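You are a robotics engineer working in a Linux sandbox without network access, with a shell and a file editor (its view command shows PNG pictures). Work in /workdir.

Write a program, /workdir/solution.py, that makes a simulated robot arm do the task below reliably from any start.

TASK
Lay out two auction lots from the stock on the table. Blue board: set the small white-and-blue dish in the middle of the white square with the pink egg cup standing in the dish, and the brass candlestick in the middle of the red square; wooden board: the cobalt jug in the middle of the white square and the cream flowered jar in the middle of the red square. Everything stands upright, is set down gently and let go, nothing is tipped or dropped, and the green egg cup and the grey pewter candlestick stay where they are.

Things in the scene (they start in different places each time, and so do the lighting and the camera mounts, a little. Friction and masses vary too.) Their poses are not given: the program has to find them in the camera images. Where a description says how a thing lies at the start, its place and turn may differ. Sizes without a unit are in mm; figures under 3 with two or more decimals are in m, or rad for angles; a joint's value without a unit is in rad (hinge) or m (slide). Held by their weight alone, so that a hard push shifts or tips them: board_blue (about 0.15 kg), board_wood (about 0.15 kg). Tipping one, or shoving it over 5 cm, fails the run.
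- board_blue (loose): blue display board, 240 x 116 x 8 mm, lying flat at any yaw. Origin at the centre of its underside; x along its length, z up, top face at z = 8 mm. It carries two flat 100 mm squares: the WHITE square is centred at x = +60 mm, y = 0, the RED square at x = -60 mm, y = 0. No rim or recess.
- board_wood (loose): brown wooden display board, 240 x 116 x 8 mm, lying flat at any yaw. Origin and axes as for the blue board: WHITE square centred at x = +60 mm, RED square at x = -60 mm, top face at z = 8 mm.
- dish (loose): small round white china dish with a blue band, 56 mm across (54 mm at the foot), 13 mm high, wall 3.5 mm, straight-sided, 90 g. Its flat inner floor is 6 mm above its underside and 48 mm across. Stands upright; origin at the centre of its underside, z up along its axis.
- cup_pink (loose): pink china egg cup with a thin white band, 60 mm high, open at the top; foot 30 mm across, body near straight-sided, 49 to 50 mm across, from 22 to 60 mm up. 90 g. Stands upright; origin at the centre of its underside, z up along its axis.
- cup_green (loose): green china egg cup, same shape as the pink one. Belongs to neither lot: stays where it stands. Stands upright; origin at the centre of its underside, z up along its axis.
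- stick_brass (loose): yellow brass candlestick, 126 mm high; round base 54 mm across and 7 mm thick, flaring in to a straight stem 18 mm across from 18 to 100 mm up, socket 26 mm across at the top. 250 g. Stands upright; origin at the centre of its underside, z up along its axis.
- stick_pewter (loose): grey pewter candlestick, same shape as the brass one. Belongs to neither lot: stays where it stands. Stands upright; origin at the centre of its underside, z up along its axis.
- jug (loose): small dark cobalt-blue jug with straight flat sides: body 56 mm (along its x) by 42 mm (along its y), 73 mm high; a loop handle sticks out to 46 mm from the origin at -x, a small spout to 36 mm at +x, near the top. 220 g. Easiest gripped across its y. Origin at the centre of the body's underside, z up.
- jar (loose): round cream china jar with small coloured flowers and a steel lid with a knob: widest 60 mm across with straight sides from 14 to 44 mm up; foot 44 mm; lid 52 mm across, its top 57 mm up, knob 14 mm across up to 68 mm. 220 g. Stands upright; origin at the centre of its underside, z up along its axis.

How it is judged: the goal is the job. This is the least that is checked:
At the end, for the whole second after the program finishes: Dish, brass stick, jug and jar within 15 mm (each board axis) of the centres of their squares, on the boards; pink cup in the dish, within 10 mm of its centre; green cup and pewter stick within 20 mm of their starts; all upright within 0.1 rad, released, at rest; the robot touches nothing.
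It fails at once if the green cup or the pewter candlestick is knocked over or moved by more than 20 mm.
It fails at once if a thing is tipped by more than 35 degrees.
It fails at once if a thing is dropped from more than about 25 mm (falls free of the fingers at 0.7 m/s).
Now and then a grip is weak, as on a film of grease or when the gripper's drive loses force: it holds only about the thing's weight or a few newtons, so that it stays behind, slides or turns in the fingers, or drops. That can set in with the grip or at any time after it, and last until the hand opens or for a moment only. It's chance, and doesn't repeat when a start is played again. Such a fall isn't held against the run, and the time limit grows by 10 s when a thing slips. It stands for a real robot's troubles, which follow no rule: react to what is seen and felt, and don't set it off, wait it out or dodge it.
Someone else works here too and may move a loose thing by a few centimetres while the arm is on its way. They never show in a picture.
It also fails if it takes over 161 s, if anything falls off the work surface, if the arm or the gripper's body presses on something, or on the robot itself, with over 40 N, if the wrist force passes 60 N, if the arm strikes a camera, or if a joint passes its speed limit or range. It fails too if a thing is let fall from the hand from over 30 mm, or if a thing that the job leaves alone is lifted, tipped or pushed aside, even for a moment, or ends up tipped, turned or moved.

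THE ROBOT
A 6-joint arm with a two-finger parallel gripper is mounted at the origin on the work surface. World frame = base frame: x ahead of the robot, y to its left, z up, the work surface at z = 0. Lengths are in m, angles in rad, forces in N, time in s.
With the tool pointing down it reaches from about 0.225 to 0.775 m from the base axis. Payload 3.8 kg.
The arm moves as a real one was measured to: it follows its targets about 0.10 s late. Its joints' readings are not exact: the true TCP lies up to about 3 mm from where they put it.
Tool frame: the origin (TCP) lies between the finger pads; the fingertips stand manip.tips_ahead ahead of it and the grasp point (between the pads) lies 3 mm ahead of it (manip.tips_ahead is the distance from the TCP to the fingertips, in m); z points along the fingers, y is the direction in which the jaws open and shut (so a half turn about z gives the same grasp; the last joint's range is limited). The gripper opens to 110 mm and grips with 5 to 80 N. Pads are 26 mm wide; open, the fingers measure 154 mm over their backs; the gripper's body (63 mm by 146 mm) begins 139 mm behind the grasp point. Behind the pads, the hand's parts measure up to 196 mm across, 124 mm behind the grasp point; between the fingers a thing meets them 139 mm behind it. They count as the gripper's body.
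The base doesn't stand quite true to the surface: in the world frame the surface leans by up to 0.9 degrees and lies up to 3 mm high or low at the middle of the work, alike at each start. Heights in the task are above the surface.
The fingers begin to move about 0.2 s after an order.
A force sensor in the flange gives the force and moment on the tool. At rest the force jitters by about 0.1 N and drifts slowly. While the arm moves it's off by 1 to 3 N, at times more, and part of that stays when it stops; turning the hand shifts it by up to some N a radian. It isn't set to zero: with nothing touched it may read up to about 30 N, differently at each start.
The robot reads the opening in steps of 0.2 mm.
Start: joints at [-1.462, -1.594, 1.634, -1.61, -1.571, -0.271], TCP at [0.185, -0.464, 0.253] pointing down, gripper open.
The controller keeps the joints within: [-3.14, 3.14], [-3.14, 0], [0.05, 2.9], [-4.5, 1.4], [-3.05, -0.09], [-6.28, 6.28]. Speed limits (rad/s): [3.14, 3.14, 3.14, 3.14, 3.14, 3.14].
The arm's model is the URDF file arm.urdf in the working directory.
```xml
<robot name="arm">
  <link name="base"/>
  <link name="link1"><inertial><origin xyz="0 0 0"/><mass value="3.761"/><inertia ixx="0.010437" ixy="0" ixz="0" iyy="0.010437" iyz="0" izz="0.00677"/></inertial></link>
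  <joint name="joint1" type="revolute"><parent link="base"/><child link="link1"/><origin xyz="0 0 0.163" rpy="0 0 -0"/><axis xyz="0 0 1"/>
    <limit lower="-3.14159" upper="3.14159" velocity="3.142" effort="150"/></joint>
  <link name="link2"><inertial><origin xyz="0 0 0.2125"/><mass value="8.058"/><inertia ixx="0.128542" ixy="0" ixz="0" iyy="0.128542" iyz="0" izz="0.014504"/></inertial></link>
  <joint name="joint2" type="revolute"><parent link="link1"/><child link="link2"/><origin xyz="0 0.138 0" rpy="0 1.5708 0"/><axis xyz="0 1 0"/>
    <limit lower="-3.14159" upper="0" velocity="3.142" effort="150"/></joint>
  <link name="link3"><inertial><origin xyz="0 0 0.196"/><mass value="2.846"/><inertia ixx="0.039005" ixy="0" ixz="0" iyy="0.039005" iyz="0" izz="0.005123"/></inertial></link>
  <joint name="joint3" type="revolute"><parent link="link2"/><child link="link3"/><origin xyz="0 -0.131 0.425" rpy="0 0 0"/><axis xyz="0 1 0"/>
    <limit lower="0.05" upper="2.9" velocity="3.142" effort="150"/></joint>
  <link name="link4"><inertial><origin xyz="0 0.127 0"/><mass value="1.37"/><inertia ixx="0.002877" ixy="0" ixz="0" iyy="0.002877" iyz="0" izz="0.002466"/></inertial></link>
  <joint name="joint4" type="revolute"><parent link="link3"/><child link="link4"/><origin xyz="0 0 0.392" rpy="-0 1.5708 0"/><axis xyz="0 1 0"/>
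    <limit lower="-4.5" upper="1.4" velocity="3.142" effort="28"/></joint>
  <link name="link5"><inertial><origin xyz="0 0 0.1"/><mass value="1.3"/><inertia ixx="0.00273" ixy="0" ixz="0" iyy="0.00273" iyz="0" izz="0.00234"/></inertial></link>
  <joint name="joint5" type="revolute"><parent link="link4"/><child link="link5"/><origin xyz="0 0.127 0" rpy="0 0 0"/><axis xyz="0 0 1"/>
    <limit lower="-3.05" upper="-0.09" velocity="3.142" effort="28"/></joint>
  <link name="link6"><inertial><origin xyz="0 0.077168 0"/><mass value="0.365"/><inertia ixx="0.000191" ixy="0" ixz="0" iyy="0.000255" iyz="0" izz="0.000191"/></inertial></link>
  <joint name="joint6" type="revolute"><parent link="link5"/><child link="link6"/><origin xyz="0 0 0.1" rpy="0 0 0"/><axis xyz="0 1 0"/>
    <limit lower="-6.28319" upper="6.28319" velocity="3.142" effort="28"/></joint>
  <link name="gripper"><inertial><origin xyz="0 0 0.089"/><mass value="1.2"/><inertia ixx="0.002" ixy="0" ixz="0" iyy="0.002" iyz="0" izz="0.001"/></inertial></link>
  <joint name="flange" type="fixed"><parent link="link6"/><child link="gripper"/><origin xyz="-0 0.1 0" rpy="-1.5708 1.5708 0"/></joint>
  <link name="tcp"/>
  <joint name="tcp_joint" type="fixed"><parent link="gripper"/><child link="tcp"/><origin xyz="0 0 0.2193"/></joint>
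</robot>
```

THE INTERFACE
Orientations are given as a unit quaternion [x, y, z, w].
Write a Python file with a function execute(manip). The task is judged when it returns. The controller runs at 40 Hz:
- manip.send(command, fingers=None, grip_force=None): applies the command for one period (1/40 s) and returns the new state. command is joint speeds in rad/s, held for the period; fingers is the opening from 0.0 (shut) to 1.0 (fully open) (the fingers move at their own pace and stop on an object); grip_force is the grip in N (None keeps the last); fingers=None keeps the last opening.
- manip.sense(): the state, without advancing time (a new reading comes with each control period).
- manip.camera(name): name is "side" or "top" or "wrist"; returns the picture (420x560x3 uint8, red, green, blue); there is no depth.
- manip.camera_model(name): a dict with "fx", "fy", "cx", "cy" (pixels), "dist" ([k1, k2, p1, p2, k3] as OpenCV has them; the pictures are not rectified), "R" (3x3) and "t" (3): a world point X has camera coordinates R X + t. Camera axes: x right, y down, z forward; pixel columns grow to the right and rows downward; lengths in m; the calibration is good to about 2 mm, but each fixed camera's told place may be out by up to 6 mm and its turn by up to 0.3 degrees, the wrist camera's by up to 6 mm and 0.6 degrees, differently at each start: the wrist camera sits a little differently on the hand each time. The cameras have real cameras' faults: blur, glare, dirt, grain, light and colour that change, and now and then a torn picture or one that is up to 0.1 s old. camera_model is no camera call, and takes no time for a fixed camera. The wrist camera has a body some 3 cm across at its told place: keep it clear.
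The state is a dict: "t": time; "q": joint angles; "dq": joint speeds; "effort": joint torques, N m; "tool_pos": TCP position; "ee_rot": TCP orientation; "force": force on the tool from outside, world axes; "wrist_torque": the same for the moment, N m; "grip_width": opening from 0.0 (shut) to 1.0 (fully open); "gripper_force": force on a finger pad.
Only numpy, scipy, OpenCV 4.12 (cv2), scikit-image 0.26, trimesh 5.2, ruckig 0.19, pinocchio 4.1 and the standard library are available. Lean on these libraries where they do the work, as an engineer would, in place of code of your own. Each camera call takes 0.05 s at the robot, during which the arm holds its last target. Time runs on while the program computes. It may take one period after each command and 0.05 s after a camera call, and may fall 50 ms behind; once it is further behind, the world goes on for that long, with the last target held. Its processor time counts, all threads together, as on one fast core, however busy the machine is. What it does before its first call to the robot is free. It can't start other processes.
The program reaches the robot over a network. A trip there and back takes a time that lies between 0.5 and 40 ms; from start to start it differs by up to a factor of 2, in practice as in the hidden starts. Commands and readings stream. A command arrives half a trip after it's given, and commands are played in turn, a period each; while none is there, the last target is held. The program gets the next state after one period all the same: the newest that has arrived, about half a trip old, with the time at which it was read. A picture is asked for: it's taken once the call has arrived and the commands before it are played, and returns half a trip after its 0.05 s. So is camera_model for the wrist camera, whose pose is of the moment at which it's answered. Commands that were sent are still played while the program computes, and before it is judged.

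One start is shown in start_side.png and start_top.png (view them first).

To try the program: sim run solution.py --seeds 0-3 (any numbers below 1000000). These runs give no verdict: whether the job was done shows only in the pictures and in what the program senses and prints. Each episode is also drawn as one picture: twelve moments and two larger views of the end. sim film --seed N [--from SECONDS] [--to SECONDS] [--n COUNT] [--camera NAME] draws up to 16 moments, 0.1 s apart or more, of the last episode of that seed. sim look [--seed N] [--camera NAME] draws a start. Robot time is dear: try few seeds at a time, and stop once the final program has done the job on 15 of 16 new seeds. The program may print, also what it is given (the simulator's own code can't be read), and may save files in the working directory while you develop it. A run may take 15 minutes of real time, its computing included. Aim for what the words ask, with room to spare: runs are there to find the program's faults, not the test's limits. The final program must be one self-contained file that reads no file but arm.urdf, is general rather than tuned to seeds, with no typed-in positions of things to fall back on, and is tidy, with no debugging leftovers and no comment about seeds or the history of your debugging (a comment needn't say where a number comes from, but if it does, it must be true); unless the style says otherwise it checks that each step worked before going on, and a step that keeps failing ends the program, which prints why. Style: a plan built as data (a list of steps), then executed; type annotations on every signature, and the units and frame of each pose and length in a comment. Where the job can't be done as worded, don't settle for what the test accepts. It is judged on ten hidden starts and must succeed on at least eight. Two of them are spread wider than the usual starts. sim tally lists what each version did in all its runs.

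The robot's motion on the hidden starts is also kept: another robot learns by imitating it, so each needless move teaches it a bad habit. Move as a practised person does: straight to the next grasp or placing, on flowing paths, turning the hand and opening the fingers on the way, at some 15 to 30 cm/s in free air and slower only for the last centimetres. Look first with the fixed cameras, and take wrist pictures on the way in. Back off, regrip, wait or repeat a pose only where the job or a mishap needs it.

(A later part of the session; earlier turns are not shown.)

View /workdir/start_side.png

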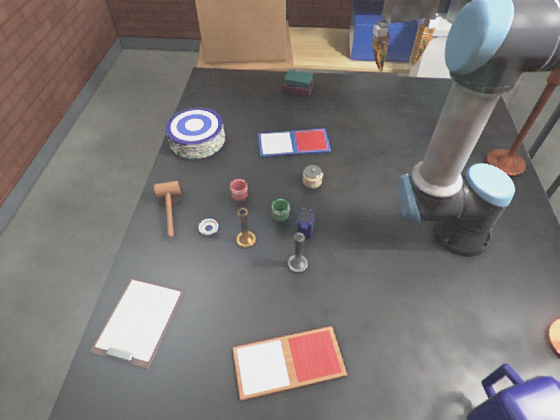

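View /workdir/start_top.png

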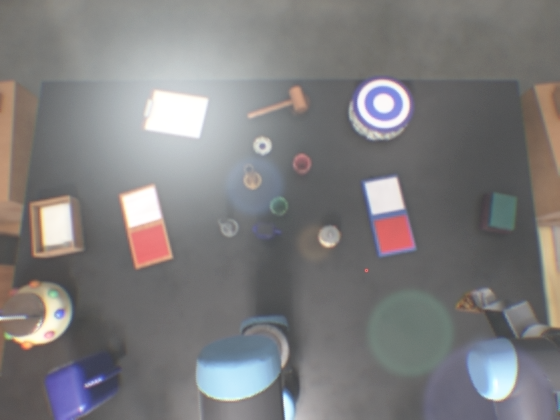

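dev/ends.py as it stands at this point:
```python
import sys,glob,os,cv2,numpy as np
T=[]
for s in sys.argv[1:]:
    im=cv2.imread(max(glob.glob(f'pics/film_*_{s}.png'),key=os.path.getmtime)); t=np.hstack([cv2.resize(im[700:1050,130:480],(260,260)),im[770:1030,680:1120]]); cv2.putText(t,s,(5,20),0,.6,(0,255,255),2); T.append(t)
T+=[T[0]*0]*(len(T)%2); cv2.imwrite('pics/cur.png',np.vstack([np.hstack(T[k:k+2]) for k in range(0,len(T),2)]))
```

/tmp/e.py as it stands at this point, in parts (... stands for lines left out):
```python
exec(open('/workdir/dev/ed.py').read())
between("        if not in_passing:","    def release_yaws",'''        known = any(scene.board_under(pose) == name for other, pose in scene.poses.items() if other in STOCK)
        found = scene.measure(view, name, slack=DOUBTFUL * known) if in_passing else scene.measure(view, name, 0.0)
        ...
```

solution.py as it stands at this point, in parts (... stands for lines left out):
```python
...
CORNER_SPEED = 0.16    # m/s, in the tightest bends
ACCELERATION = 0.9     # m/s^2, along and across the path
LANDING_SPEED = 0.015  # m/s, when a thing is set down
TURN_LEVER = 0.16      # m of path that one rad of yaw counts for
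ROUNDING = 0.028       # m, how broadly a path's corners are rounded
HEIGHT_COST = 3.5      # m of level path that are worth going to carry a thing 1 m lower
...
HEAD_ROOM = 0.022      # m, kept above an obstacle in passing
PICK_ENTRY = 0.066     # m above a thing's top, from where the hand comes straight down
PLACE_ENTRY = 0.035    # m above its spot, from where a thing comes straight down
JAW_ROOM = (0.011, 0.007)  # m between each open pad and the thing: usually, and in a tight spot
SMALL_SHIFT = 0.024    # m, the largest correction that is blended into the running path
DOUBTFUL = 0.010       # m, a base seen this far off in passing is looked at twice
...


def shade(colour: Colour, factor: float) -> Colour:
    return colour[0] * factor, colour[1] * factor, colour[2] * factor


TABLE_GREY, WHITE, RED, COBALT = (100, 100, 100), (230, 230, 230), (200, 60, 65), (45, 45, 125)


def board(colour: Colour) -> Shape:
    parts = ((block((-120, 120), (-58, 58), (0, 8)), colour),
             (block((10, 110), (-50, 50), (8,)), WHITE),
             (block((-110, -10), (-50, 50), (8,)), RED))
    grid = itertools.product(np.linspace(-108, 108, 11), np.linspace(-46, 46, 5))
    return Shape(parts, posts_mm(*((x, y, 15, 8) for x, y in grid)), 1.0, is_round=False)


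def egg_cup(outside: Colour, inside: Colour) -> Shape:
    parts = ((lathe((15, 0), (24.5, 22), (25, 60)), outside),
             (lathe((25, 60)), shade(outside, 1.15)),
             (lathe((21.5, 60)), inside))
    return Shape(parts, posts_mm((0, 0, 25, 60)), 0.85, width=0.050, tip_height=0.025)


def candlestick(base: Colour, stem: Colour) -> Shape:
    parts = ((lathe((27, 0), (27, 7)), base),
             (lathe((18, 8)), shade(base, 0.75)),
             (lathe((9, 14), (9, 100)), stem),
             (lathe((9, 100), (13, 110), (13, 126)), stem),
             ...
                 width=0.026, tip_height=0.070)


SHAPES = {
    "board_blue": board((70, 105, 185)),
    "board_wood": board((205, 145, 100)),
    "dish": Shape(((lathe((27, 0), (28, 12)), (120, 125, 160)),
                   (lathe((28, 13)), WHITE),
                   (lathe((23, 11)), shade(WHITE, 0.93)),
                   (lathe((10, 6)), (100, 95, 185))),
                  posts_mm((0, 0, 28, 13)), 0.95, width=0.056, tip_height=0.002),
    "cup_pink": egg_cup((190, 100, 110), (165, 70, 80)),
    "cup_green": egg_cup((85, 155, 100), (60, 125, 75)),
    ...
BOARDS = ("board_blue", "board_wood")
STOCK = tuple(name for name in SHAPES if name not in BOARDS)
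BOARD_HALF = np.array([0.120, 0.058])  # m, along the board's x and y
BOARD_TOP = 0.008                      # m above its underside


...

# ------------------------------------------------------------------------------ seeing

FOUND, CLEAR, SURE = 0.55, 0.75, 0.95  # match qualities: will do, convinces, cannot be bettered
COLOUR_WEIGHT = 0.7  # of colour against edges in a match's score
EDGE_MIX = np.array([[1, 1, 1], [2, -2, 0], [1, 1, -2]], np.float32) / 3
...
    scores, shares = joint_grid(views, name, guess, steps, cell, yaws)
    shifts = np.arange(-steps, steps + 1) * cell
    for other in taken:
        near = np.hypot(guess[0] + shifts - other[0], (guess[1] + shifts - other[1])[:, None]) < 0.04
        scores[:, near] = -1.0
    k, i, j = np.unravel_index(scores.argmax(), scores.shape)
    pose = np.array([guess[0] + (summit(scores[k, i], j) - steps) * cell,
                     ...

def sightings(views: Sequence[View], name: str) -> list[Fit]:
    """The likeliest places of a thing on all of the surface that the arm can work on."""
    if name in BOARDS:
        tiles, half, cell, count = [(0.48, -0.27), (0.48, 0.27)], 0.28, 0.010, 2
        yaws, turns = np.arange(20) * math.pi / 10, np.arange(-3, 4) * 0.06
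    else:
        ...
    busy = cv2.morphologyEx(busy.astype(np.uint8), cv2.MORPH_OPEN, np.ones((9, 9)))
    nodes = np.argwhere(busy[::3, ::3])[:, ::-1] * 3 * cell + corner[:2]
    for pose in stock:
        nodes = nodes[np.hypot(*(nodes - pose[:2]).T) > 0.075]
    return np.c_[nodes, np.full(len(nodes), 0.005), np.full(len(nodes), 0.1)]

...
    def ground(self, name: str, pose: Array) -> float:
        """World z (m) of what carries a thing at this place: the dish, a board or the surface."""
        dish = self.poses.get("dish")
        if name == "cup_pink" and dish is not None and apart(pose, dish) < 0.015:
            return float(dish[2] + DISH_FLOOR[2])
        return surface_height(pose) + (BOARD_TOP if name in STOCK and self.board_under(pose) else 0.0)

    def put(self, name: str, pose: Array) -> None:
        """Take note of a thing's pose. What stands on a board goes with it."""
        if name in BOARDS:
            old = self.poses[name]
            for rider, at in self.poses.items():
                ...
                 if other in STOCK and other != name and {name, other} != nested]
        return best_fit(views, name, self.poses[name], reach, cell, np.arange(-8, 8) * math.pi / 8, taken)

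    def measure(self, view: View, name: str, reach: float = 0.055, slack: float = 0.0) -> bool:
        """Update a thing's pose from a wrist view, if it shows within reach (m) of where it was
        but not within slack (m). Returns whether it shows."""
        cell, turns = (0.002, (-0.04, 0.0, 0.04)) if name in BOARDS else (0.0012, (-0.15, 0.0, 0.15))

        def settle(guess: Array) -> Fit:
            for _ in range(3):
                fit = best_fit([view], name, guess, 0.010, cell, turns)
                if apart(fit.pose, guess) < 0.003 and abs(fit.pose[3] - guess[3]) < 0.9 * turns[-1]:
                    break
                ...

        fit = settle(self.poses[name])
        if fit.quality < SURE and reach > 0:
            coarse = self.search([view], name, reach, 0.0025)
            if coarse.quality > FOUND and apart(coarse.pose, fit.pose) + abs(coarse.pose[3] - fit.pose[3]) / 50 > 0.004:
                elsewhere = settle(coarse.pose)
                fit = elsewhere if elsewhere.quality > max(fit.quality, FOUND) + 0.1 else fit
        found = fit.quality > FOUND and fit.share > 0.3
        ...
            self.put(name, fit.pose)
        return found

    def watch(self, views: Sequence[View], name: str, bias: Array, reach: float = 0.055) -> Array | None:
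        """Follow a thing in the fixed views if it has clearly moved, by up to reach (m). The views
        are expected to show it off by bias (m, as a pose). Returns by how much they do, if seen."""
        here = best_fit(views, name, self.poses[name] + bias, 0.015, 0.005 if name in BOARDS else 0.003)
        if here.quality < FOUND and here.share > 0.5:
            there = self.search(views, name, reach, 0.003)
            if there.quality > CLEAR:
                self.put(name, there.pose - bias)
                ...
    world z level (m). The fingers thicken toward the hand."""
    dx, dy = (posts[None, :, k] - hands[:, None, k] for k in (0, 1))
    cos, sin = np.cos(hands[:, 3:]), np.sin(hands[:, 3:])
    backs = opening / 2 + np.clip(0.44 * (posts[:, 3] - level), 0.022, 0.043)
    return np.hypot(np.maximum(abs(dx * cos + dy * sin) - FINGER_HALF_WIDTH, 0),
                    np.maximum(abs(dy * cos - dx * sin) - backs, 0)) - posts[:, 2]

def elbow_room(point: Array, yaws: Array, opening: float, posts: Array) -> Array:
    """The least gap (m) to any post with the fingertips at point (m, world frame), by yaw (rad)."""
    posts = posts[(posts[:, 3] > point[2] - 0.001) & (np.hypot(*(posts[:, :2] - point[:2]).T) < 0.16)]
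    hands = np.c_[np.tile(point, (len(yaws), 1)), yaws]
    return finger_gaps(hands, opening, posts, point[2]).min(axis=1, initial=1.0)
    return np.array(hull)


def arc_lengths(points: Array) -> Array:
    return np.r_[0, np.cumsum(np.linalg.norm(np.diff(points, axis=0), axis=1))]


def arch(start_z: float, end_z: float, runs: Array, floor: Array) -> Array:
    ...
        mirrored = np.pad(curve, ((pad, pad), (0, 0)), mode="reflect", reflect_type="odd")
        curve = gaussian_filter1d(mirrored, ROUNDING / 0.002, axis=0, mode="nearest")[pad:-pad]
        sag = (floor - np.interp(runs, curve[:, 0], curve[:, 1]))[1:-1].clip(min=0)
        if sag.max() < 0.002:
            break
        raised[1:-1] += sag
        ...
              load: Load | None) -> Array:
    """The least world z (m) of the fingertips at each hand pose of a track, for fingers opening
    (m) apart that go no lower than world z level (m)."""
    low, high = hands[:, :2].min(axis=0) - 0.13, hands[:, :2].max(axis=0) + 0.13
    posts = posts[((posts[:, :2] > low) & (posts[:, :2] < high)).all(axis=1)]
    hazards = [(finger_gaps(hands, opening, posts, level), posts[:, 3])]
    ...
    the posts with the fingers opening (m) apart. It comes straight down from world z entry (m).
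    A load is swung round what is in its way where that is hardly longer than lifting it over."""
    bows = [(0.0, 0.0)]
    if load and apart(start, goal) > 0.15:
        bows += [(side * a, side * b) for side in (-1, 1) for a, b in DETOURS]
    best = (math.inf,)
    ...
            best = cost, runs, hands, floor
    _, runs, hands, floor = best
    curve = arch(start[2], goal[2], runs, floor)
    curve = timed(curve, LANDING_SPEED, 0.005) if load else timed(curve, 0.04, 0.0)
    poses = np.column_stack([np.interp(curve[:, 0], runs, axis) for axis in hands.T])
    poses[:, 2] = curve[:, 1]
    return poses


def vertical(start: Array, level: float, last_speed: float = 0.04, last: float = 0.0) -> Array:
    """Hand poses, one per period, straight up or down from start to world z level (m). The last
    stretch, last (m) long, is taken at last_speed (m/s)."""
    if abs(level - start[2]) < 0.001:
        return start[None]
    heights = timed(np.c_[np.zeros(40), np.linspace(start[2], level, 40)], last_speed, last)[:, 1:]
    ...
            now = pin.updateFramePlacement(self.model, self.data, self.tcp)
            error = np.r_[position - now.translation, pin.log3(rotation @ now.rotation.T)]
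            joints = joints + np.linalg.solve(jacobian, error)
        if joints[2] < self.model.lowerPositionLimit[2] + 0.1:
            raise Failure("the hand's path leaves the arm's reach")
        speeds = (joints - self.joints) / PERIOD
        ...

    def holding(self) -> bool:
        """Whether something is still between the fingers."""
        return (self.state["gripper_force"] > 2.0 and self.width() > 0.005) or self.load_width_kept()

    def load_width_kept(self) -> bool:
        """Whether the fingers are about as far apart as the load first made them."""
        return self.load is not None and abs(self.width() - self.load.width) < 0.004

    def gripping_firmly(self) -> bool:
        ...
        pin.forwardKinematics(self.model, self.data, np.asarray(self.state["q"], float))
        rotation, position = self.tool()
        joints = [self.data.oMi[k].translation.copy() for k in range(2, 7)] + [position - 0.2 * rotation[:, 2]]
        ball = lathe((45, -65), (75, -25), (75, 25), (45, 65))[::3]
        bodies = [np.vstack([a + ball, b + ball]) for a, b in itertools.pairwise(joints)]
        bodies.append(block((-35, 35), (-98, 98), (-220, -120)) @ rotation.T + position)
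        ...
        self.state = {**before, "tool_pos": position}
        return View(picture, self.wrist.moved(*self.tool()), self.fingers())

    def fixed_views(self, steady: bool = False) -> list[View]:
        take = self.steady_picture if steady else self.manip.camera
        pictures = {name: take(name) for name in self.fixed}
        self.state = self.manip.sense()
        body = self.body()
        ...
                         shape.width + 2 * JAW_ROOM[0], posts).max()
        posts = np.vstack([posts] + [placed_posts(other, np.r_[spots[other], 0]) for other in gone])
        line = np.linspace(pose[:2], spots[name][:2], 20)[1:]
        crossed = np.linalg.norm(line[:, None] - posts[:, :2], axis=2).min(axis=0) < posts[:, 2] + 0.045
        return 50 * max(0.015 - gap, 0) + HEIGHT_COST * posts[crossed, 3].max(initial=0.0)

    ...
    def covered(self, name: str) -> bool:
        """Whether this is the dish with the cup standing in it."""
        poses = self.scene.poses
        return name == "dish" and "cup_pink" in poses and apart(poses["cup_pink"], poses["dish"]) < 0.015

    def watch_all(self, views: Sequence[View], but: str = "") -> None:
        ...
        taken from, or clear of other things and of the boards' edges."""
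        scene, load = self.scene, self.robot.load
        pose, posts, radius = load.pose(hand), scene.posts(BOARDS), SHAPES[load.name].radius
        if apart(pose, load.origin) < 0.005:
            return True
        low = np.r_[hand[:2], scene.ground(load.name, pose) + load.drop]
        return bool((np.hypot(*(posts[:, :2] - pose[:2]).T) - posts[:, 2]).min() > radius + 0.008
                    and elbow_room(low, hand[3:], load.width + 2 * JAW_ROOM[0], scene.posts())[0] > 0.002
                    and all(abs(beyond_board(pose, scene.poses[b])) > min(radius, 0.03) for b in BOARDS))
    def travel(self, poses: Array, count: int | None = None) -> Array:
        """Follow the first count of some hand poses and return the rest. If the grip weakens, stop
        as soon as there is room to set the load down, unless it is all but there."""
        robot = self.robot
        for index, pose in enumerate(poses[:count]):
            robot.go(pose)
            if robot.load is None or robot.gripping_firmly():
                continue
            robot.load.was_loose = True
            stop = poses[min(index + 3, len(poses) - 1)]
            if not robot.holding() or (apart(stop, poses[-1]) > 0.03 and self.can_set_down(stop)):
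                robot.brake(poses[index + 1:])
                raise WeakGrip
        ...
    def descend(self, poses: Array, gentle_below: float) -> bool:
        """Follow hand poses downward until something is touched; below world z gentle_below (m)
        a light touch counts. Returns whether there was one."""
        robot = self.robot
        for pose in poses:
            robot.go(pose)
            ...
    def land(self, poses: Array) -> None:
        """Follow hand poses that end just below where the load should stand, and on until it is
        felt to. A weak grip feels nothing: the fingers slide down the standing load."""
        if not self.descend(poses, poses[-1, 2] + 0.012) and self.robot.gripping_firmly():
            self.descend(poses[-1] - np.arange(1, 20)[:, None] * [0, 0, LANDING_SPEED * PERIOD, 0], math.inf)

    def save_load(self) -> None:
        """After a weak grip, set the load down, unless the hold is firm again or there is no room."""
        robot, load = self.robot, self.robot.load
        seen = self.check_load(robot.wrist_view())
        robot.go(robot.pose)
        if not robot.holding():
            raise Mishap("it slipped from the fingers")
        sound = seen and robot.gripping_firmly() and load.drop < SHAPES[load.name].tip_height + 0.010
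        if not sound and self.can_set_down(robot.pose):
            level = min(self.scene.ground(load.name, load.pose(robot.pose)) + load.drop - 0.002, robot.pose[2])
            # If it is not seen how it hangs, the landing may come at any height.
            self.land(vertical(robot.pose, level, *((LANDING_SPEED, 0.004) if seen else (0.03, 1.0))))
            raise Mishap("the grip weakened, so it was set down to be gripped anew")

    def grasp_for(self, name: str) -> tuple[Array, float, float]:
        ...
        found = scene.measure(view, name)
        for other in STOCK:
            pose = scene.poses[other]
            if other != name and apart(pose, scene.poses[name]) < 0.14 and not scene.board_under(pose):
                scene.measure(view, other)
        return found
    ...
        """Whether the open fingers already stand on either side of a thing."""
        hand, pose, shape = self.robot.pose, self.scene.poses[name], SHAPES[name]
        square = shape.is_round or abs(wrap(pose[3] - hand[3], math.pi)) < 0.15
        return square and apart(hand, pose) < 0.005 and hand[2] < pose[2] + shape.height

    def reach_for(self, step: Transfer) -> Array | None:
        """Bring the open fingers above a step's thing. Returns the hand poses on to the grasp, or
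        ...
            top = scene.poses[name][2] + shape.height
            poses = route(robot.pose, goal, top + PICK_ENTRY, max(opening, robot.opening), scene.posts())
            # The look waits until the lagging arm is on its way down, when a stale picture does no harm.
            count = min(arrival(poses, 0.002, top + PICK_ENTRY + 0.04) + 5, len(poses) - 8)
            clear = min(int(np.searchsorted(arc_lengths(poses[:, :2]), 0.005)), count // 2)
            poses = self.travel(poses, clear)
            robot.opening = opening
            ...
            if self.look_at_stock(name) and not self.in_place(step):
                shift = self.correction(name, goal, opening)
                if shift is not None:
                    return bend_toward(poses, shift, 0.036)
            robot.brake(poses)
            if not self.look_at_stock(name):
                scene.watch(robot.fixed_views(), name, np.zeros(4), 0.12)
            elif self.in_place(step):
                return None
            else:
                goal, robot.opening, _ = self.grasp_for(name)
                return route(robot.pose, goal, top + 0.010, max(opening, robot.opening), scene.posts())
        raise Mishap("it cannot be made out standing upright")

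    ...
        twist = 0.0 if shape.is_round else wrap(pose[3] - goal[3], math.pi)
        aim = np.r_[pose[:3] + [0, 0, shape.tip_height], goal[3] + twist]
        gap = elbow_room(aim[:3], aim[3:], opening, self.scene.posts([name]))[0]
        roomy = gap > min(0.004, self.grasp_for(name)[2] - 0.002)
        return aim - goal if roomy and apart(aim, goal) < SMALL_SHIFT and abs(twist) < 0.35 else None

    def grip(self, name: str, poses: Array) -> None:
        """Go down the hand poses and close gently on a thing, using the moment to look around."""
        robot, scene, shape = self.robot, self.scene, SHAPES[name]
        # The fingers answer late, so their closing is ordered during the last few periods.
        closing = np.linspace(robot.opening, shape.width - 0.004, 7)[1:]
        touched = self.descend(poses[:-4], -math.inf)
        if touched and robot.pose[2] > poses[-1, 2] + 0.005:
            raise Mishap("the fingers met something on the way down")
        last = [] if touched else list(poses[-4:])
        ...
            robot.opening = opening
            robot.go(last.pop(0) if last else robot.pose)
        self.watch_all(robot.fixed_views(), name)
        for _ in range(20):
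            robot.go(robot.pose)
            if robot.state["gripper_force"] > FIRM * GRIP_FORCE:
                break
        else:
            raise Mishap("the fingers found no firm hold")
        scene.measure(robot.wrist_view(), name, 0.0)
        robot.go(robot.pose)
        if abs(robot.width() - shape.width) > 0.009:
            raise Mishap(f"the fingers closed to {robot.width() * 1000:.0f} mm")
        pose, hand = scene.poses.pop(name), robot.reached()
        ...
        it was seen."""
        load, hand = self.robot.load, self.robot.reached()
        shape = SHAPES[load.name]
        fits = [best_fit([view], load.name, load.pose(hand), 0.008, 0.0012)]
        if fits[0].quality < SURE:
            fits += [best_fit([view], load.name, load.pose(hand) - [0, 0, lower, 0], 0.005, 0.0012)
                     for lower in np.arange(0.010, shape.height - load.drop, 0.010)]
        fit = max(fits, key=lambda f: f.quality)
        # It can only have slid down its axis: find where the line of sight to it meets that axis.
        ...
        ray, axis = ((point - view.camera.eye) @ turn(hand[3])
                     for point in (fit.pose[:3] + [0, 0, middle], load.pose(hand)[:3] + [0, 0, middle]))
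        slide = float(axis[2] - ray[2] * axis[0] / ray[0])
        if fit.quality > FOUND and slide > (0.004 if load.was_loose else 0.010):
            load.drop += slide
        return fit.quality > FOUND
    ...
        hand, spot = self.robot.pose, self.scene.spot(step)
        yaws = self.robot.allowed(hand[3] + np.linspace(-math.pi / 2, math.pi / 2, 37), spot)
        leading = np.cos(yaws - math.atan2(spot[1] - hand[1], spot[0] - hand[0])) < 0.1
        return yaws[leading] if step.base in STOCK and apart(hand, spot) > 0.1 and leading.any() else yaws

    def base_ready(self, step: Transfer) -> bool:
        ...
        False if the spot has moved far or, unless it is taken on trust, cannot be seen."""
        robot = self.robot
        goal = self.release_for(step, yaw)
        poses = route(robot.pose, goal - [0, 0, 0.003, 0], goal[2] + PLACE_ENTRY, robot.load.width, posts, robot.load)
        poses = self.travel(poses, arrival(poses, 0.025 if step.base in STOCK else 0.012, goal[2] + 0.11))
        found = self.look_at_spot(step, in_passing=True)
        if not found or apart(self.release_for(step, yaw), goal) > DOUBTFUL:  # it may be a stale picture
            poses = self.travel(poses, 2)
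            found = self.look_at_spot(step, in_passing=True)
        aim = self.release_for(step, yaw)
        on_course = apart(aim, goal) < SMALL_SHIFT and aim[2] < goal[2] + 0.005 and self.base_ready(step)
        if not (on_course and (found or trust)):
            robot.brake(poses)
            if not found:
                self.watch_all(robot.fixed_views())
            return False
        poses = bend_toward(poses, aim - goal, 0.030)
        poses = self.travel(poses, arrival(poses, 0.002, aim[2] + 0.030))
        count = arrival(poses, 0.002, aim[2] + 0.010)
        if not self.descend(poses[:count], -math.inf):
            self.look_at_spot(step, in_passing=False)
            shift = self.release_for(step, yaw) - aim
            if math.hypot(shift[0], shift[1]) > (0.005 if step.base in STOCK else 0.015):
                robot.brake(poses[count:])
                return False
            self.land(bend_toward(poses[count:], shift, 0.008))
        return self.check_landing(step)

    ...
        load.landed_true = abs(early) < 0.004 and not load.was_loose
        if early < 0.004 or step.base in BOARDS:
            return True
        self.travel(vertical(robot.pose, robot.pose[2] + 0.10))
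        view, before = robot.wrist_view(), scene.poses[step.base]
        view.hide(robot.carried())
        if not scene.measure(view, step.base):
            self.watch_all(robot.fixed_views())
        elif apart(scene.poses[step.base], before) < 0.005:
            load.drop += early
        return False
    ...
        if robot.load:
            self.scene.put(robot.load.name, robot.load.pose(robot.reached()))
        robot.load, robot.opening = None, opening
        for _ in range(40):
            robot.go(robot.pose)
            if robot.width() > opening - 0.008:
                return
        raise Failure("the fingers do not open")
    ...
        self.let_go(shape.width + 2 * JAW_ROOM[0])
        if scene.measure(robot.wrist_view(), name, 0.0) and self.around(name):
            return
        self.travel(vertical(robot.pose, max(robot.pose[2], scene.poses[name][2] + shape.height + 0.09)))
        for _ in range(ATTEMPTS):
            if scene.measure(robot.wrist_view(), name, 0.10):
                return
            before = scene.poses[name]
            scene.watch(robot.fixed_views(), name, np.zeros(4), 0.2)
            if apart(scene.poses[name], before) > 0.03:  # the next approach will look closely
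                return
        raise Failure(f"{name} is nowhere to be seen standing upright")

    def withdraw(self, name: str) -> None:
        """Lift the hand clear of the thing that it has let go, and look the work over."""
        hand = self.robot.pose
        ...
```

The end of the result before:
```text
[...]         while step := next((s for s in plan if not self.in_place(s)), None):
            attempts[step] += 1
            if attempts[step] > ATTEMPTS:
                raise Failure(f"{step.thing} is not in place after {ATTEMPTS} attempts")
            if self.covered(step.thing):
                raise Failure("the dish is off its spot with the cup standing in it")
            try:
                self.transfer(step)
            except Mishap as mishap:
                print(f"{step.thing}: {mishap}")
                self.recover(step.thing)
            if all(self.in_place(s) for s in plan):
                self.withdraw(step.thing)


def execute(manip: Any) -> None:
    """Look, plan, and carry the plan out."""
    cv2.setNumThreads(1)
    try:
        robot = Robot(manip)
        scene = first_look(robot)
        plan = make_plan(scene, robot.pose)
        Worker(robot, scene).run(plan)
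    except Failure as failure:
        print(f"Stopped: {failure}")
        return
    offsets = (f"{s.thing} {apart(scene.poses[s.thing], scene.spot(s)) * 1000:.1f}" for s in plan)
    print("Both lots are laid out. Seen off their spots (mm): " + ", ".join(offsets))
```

```bash
cd /workdir; cat > /tmp/e.py <<'E'
exec(open('/workdir/dev/ed.py').read())
rep("if joints[2] < self.model.lowerPositionLimit[2] + 0.1:","if not (np.isfinite(joints).all() and joints[2] > self.model.lowerPositionLimit[2] + 0.1):  # rad")
rep("tip_height=0.002)","tip_height=0.0015)")
rep("        for _ in range(20):\n            robot.go(robot.pose)\n            if robot.state","        for _ in range(14):  # periods, twice what the fingers need\n            robot.go(robot.pose)\n            if robot.state")
rep("        for _ in range(40):\n","        for _ in range(40):  # periods\n")
# named sizes
rep("FOUND, CLEAR, SURE =","""FINE = 0.0012        # m, the grid on which a thing is matched in a wrist view
STRAY = 0.055        # m, how far from where it was a thing is looked for
FOUND, CLEAR, SURE =""")
s=s.replace("reach: float = 0.055","reach: float = STRAY").replace(", 0.0012)\n",", FINE)\n").replace("else (0.0012, (","else (FINE, (").replace(", 0.0012)]",", FINE)]")
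rep("BOARD_TOP = 0.008 ","IN_DISH = 0.015                        # m between their axes, within which the cup is in the dish\nBOARD_TOP = 0.008 ")
rep("apart(pose, dish) < 0.015","apart(pose, dish) < IN_DISH"); rep('poses["dish"]) < 0.015','poses["dish"]) < IN_DISH')
rep("TURN_LEVER = 0.16 ","GRASP_SPEED = 0.04     # m/s, at the end of the empty hand's way\nTURN_LEVER = 0.16 ")
rep("timed(curve, 0.04, 0.0)","timed(curve, GRASP_SPEED, 0.0)"); rep("last_speed: float = 0.04","last_speed: float = GRASP_SPEED")
rep("JAW_ROOM = (","PLUMB = 0.002          # m off its end, within which a path counts as coming straight down\nPRESS = 0.003          # m below the expected landing, where a load's path ends\nJAW_ROOM = (")
s=s.replace("arrival(poses, 0.002,","arrival(poses, PLUMB,")
rep('''        poses = route(robot.pose, goal - [0, 0, 0.003, 0], goal[2] + PLACE_ENTRY, robot.load.width, posts, robot.load)
        poses = self.travel(poses, arrival(poses, 0.025 if step.base in STOCK else 0.012, goal[2] + 0.11))
''','''        poses = route(robot.pose, goal - [0, 0, PRESS, 0], goal[2] + PLACE_ENTRY, load.width, posts, load)
        short = 0.025 if step.base in STOCK else 0.012  # m short of the spot, for the first look
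        poses = self.travel(poses, arrival(poses, short, goal[2] + 0.11))  # and at most 0.11 m above it
''')
rep('''        robot = self.robot
        goal = self.release_for(step, yaw)''','''        robot, load = self.robot, self.robot.load
        goal = self.release_for(step, yaw)''')
rep('''        on_course = apart(aim, goal) < SMALL_SHIFT and aim[2] < goal[2] + 0.005 and self.base_ready(step)
''','''        slid = aim[2] - goal[2] > 0.005  # m
        on_course = apart(aim, goal) < SMALL_SHIFT and not slid and self.base_ready(step)
''')
rep('''        poses = bend_toward(poses, aim - goal, 0.030)
''','''        # The last 0.03 m above the spot are guarded by touch; the second look is 0.01 m above it.
        poses = bend_toward(poses, aim - goal, 0.030)
''')
rep("(0.005 if step.base in STOCK else 0.015):","(0.005 if step.base in STOCK else 0.015):  # m")
rep("self.land(bend_toward(poses[count:], shift, 0.008))","self.land(bend_toward(poses[count:], shift, 0.008))  # m, done before it lands")
rep("robot.pose[2] + 0.10))","robot.pose[2] + 0.10))  # m, to see past the load")
rep("before) < 0.005:","before) < 0.005:  # m")
rep("before) > 0.03:  # the next","before) > 0.03:  # m; the next")
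rep("opening - 0.008:","opening - 0.008:  # m")
rep('''        self.travel(vertical(robot.pose, max(robot.pose[2], scene.poses[name][2] + shape.height + 0.09)))
''','''        self.rise_above(name, 0.09)  # m
''')
rep("name, 0.10):","name, 0.10):  # m around"); rep("np.zeros(4), 0.2)","np.zeros(4), 0.2)  # m around"); rep("np.zeros(4), 0.12)","np.zeros(4), 0.12)  # m around")
between("    def withdraw(","    def run(",'''    def rise_above(self, name: str, height: float) -> None:
        """Go straight up until the fingertips are at least height (m) above a thing's top."""
        hand = self.robot.pose
        self.travel(vertical(hand, max(hand[2], self.scene.poses[name][2] + SHAPES[name].height + height)))

    def withdraw(self, name: str) -> None:
        """Lift the hand clear of the thing that it has let go, and look the work over."""
        self.rise_above(name, 0.05)  # m
        self.watch_all(self.robot.fixed_views())

''')
rep("self.width() > 0.005) or self.load_width_kept()","self.width() > 0.005) or self.load_width_kept()  # N, m")
rep("self.load.width) < 0.004","self.load.width) < 0.004  # m")
rep("load.origin) < 0.005:","load.origin) < 0.005:  # m")
rep("        low = np.r_[hand[:2], scene.ground(load.name, pose) + load.drop]\n","        low = np.r_[hand[:2], scene.ground(load.name, pose) + load.drop]  # fingertips, m, world frame\n")
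rep("self.can_set_down(stop)):","self.can_set_down(stop)):  # m")
rep("and self.robot.gripping_firmly():","and self.robot.gripping_firmly():  # m")
rep("tip_height + 0.010\n","tip_height + 0.010  # m\n")
rep("            level = min(self.scene.ground(load.name, load.pose(robot.pose)) + load.drop - 0.002, robot.pose[2])\n","            level = min(self.scene.ground(load.name, load.pose(robot.pose)) + load.drop - PRESS, robot.pose[2])\n")
rep('''            self.land(vertical(robot.pose, level, *((LANDING_SPEED, 0.004) if seen else (0.03, 1.0))))
''','''            speed, stretch = (LANDING_SPEED, 0.005) if seen else (2 * LANDING_SPEED, math.inf)  # m/s, m
            self.land(vertical(robot.pose, level, speed, stretch))
''')
rep("and not scene.board_under(pose):","and not scene.board_under(pose):  # m")
rep("< 0.15\n        return square and apart(hand, pose) < 0.005 and hand[2] < pose[2] + shape.height","< 0.15  # rad\n        return square and apart(hand, pose) < 0.005 and hand[2] < pose[2] + shape.height  # m")
rep("            clear = min(int(","            # The fingers change their opening once they are 0.005 m on their way sideways.\n            clear = min(int(")
rep("bend_toward(poses, shift, 0.036)","bend_toward(poses, shift, 0.036)  # m, done before the fingers pass its top")
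rep('''                return route(robot.pose, goal, top + 0.010, max(''','''                entry = top + 0.010  # m, world z: no further look is needed
                return route(robot.pose, goal, entry, max(''')
rep("self.grasp_for(name)[2] - 0.002)","self.grasp_for(name)[2] - 0.002)  # m"); rep("abs(twist) < 0.35 else None","abs(twist) < 0.35 else None  # rad")
rep("shape.width - 0.004, 7)[1:]","shape.width - 0.004, 7)[1:]  # m"); rep("poses[-1, 2] + 0.005:","poses[-1, 2] + 0.005:  # m"); rep("shape.width) > 0.009:","shape.width) > 0.009:  # m; the soft pads give by up to 7 mm")
rep("0.008, FINE)]","0.008, FINE)]  # m around"); rep("load.drop, 0.010)]","load.drop, 0.010)]  # m"); rep("else 0.010):","else 0.010):  # m")
rep("and leading.any() else yaws","and leading.any() else yaws  # m")
rep('''-> list[View]:
        take =''','''-> list[View]:
        """The side and top views with the robot masked; steady ones take three pictures each."""
        take =''')
rep("(45, 65))[::3]","(45, 65))[::3]  # about a link's thickness")
rep("    return colour[0] * factor","    \"\"\"A colour made lighter or darker.\"\"\"\n    return colour[0] * factor")
rep("def board(colour: Colour) -> Shape:\n",'def board(colour: Colour) -> Shape:\n    """A display board with its two squares (sizes in mm, thing frame)."""\n')
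rep("inside: Colour) -> Shape:\n",'inside: Colour) -> Shape:\n    """An egg cup (outlines in mm, grip in m, thing frame)."""\n')
rep("stem: Colour) -> Shape:\n",'stem: Colour) -> Shape:\n    """A candlestick, gripped by its socket (outlines in mm, grip in m, thing frame)."""\n')
rep("SHAPES = {\n","SHAPES = {  # outlines in mm, grips in m, thing frame\n")
rep("def arc_lengths(points: Array) -> Array:\n",'def arc_lengths(points: Array) -> Array:\n    """The distance (m) along a line of points (m) to each of them."""\n')
rep("- other[1])[:, None]) < 0.04\n","- other[1])[:, None]) < 0.04  # m\n")
rep("    if name in BOARDS:\n        tiles,","    # Square tiles: centres (m, world frame), half side (m), grid (m), and how many peaks to try.\n    if name in BOARDS:\n        tiles,")
rep("pose[:2]).T) > 0.075]","pose[:2]).T) > 0.075]  # m")
rep('''        cell, turns = (0.002, (-0.04, 0.0, 0.04)) if name in BOARDS else (FINE, (-0.15, 0.0, 0.15))
''','''        cell, turns = (0.002, (-0.04, 0.0, 0.04)) if name in BOARDS else (FINE, (-0.15, 0.0, 0.15))  # m, rad
''')
rep("        def settle(guess: Array) -> Fit:\n",'        def settle(guess: Array) -> Fit:\n            """Match within 0.01 m of a pose until the match stays within 0.003 m."""\n')
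rep('''            if coarse.quality > FOUND and apart(coarse.pose, fit.pose) + abs(coarse.pose[3] - fit.pose[3]) / 50 > 0.004:
''','''            differs = apart(coarse.pose, fit.pose) + 0.02 * abs(coarse.pose[3] - fit.pose[3]) > 0.004  # m
            if coarse.quality > FOUND and differs:
''')
rep("reach, 0.0025)","reach, 0.0025)  # m"); rep("0.005 if name in BOARDS else 0.003)","0.005 if name in BOARDS else 0.003)  # m"); rep("name, reach, 0.003)","name, reach, 0.003)  # m")
rep("0.022, 0.043)","0.022, 0.043)  # m from the hand's axis"); rep("point[:2]).T) < 0.16)]","point[:2]).T) < 0.16)]  # m")
rep("hands[:, :2].max(axis=0) + 0.13","hands[:, :2].max(axis=0) + 0.13  # m, world frame")
rep("apart(start, goal) > 0.15:","apart(start, goal) > 0.15:  # m")
rep("if sag.max() < 0.002:","if sag.max() < 0.002:  # m"); rep("if abs(level - start[2]) < 0.001:","if abs(level - start[2]) < 0.001:  # m")
rep("posts[:, 2] + 0.045","posts[:, 2] + 0.045  # m")
rep("timed(curve, GRASP_SPEED, 0.0)","timed(curve, GRASP_SPEED, 0.0)  # m/s, m")
save()
E
python /tmp/e.py; awk 'length>120{print FNR": "length}' solution.py; python - <<'E'
import ast
t=ast.parse(open('/workdir/solution.py').read())
names={n.id for n in ast.walk(t) if isinstance(n,ast.Name) and isinstance(n.ctx,ast.Load)}|{n.attr for n in ast.walk(t) if isinstance(n,ast.Attribute)}
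for n in ast.walk(t):
    if isinstance(n,ast.FunctionDef):
        if n.returns is None or any(a.annotation is None and a.arg!='self' for a in n.args.args): print('annot',n.name)
        if n.name not in names and n.name not in('execute','__init__'): print('unused',n.name)
    if isinstance(n,ast.Name) and isinstance(n.ctx,ast.Store) and n.id not in names and n.id!='_': print('unused var',n.id)
E
sed -n 1,90p solution.py; sim run solution.py --seeds 100-107 | grep -v drawn; python dev/ends.py 100 101 102 103 104 105 106 107
```

View /workdir/pics/cur.png

```text
"""Lay out two auction lots: five things go from the stock onto the squares of two boards.

The fixed cameras find everything, a plan of transfers is built, and each transfer is carried out
on one arched path in and one arched path across, corrected by wrist pictures on the way.

Units: m, rad, s and N, unless a comment says mm or px. Frames:
  world  the robot's base frame: x ahead, y to the left, z up.
  thing  origin at the centre of a thing's underside, z up.
  tool   origin at the TCP, z along the fingers, y along the jaws' travel.
A thing's pose is [x, y, z, yaw] of its origin, world frame. A hand pose is [x, y, z, yaw] of the
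point midway between the fingertips, world frame, fingers down, yaw being the heading of tool x.
"""
from __future__ import annotations

import functools
import itertools
import math
from dataclasses import dataclass
from typing import Any, Iterable, Sequence

import cv2
import numpy as np
import pinocchio as pin
from scipy import fft
from scipy.ndimage import gaussian_filter1d
from scipy.optimize import least_squares
from scipy.spatial.transform import Rotation

Array = np.ndarray
Colour = tuple[float, float, float]  # red, green, blue, 0 to 255
Part = tuple[Array, Colour]          # corners of a convex part (m, thing frame) and its colour

# ------------------------------------------------------------------------------ the cell

PERIOD = 0.025                        # s, one control period
JOINT_SPEED = 2.6                     # rad/s, the most that is ordered
WRIST_TURN = 5.6                      # rad, the part of the last joint's range that is used
REACH = (0.26, 0.76)                  # m from the base axis, for a detour
EXPOSURE = 0.05                       # s, from a picture's moment to the state read after it
FULL_OPENING = 0.110                  # m
FINGER_HALF_WIDTH = 0.014             # m, along tool x
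SURFACE = (0.0027, -0.0062, -0.0020)  # world z = a + b x + c y (m), from fingertip touches
# Outline of one finger as the wrist camera sees it: m, tool frame, y counted from the pad's face.
FINGER_OUTLINE = np.array([(11.4, -0.5, -70), (12.9, 0.4, 22), (-12.9, 0.4, 22),
                           (-14, 9.4, 0), (-14, 19.1, -20), (-14, 27.2, -40)]) / 1000
FINGER_ROOT = np.array([(14, -1, -140), (-16, 46, -140), (-16, 46, -90)]) / 1000  # likewise

# ------------------------------------------------------------------------------ the motion

CRUISE = 0.28          # m/s, in free air
CORNER_SPEED = 0.16    # m/s, in the tightest bends
ACCELERATION = 0.9     # m/s^2, along and across the path
LANDING_SPEED = 0.015  # m/s, when a thing is set down
GRASP_SPEED = 0.04     # m/s, at the end of the empty hand's way
TURN_LEVER = 0.16      # m of path that one rad of yaw counts for
ROUNDING = 0.028       # m, how broadly a path's corners are rounded
HEIGHT_COST = 3.5      # m of level path that are worth going to carry a thing 1 m lower
# m to one side, for the inner Bezier points of the curves that a load may be carried along.
DETOURS = ((0.05, 0.05), (0.1, 0.0), (0.0, 0.1), (0.1, 0.1), (0.18, 0.05), (0.05, 0.18), (0.17, 0.17))
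SIDE_ROOM = 0.022      # m, kept beside an obstacle in passing
HEAD_ROOM = 0.022      # m, kept above an obstacle in passing
PICK_ENTRY = 0.066     # m above a thing's top, from where the hand comes straight down
PLACE_ENTRY = 0.035    # m above its spot, from where a thing comes straight down
PLUMB = 0.002          # m off its end, within which a path counts as coming straight down
PRESS = 0.003          # m below the expected landing, where a load's path ends
JAW_ROOM = (0.011, 0.007)  # m between each open pad and the thing: usually, and in a tight spot
SMALL_SHIFT = 0.024    # m, the largest correction that is blended into the running path
DOUBTFUL = 0.010       # m, a base seen this far off in passing is looked at twice
GRIP_FORCE = 25.0      # N
FIRM = 0.97            # share of that force which the pads read in a sound grip
BUMP_FORCE = 8.0       # N upward, an unexpected touch while going down
TOUCH_FORCE = 3.0      # N upward, a thing has landed
IN_PLACE = 0.008       # m, the most that a thing may be seen off its spot
ATTEMPTS = 4           # per step of the plan


class Mishap(Exception):
    """A step went wrong in a way that another attempt can mend."""


class WeakGrip(Exception):
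    """The hand has stopped because its hold on the load is failing."""


class Failure(Exception):
    """The job cannot go on."""


def surface_height(xy: Array) -> float:
    """World z (m) of the work surface under a world point (m)."""
seed 100: ran (39.15 s, 0.44 s of it while the program computed)
  peaks (forces smoothed over 0.04 s; joint_speed as a share of its limit): {'wrist_N': 12.19, 'joint_speed': 0.27}
  printed:
    stick_brass: the grip weakened, so it was set down to be gripped anew
    Both lots are laid out. Seen off their spots (mm): stick_brass 0.2, dish 0.1, jar 0.5, jug 1.2, cup_pink 1.4
seed 101: ran (37.17 s, 0.31 s of it while the program computed)
  peaks (forces smoothed over 0.04 s; joint_speed as a share of its limit): {'wrist_N': 11.38, 'joint_speed': 0.38}
  printed:
    cup_pink: the grip weakened, so it was set down to be gripped anew
    Both lots are laid out. Seen off their spots (mm): dish 2.7, jar 0.9, stick_brass 0.1, cup_pink 0.2, jug 0.2
seed 102: ran (35.1 s, 0.4 s of it while the program computed)
  peaks (forces smoothed over 0.04 s; joint_speed as a share of its limit): {'wrist_N': 10.11, 'joint_speed': 0.41}; upsets: ['dish was moved 26 mm at 3.1 s']
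  printed:
    Both lots are laid out. Seen off their spots (mm): jar 1.8, dish 1.1, stick_brass 0.7, jug 0.9, cup_pink 0.4
seed 103: ran (36.91 s, 0.28 s of it while the program computed)
  peaks (forces smoothed over 0.04 s; joint_speed as a share of its limit): {'wrist_N': 11.6, 'joint_speed': 0.24}; upsets: ['dish was moved 18 mm at 2.7 s']
  printed:
    jar: the grip weakened, so it was set down to be gripped anew
    Both lots are laid out. Seen off their spots (mm): dish 0.4, cup_pink 0.4, stick_brass 0.0, jug 1.7, jar 0.9
seed 104: ran (35.3 s, 0.32 s of it while the program computed)
  peaks (forces smoothed over 0.04 s; joint_speed as a share of its limit): {'wrist_N': 10.57, 'joint_speed': 0.39}
  printed:
    Both lots are laid out. Seen off their spots (mm): jar 0.5, stick_brass 0.5, jug 1.1, dish 0.8, cup_pink 0.9
seed 105: ran (34.77 s, 0.33 s of it while the program computed)
  peaks (forces smoothed over 0.04 s; joint_speed as a share of its limit): {'wrist_N': 10.84, 'joint_speed': 0.23}; upsets: ['dish was moved 29 mm at 8.4 s']
  printed:
    Both lots are laid out. Seen off their spots (mm): jar 1.1, jug 1.1, dish 0.4, cup_pink 1.4, stick_brass 1.1
seed 106: ran (36.05 s, 0.43 s of it while the program computed)
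  peaks (forces smoothed over 0.04 s; joint_speed as a share of its limit): {'wrist_N': 7.37, 'joint_speed': 0.43}
  printed:
    Both lots are laid out. Seen off their spots (mm): dish 0.5, jar 0.3, cup_pink 0.8, jug 2.3, stick_brass 0.5
seed 107: ran (38.42 s, 0.68 s of it while the program computed)
  peaks (forces smoothed over 0.04 s; joint_speed as a share of its limit): {'wrist_N': 9.15, 'joint_speed': 0.34}
  printed:
    cup_pink: the grip weakened, so it was set down to be gripped anew
    Both lots are laid out. Seen off their spots (mm): dish 0.1, stick_brass 2.7, jug 1.5, jar 0.5, cup_pink 1.2
8 run
```

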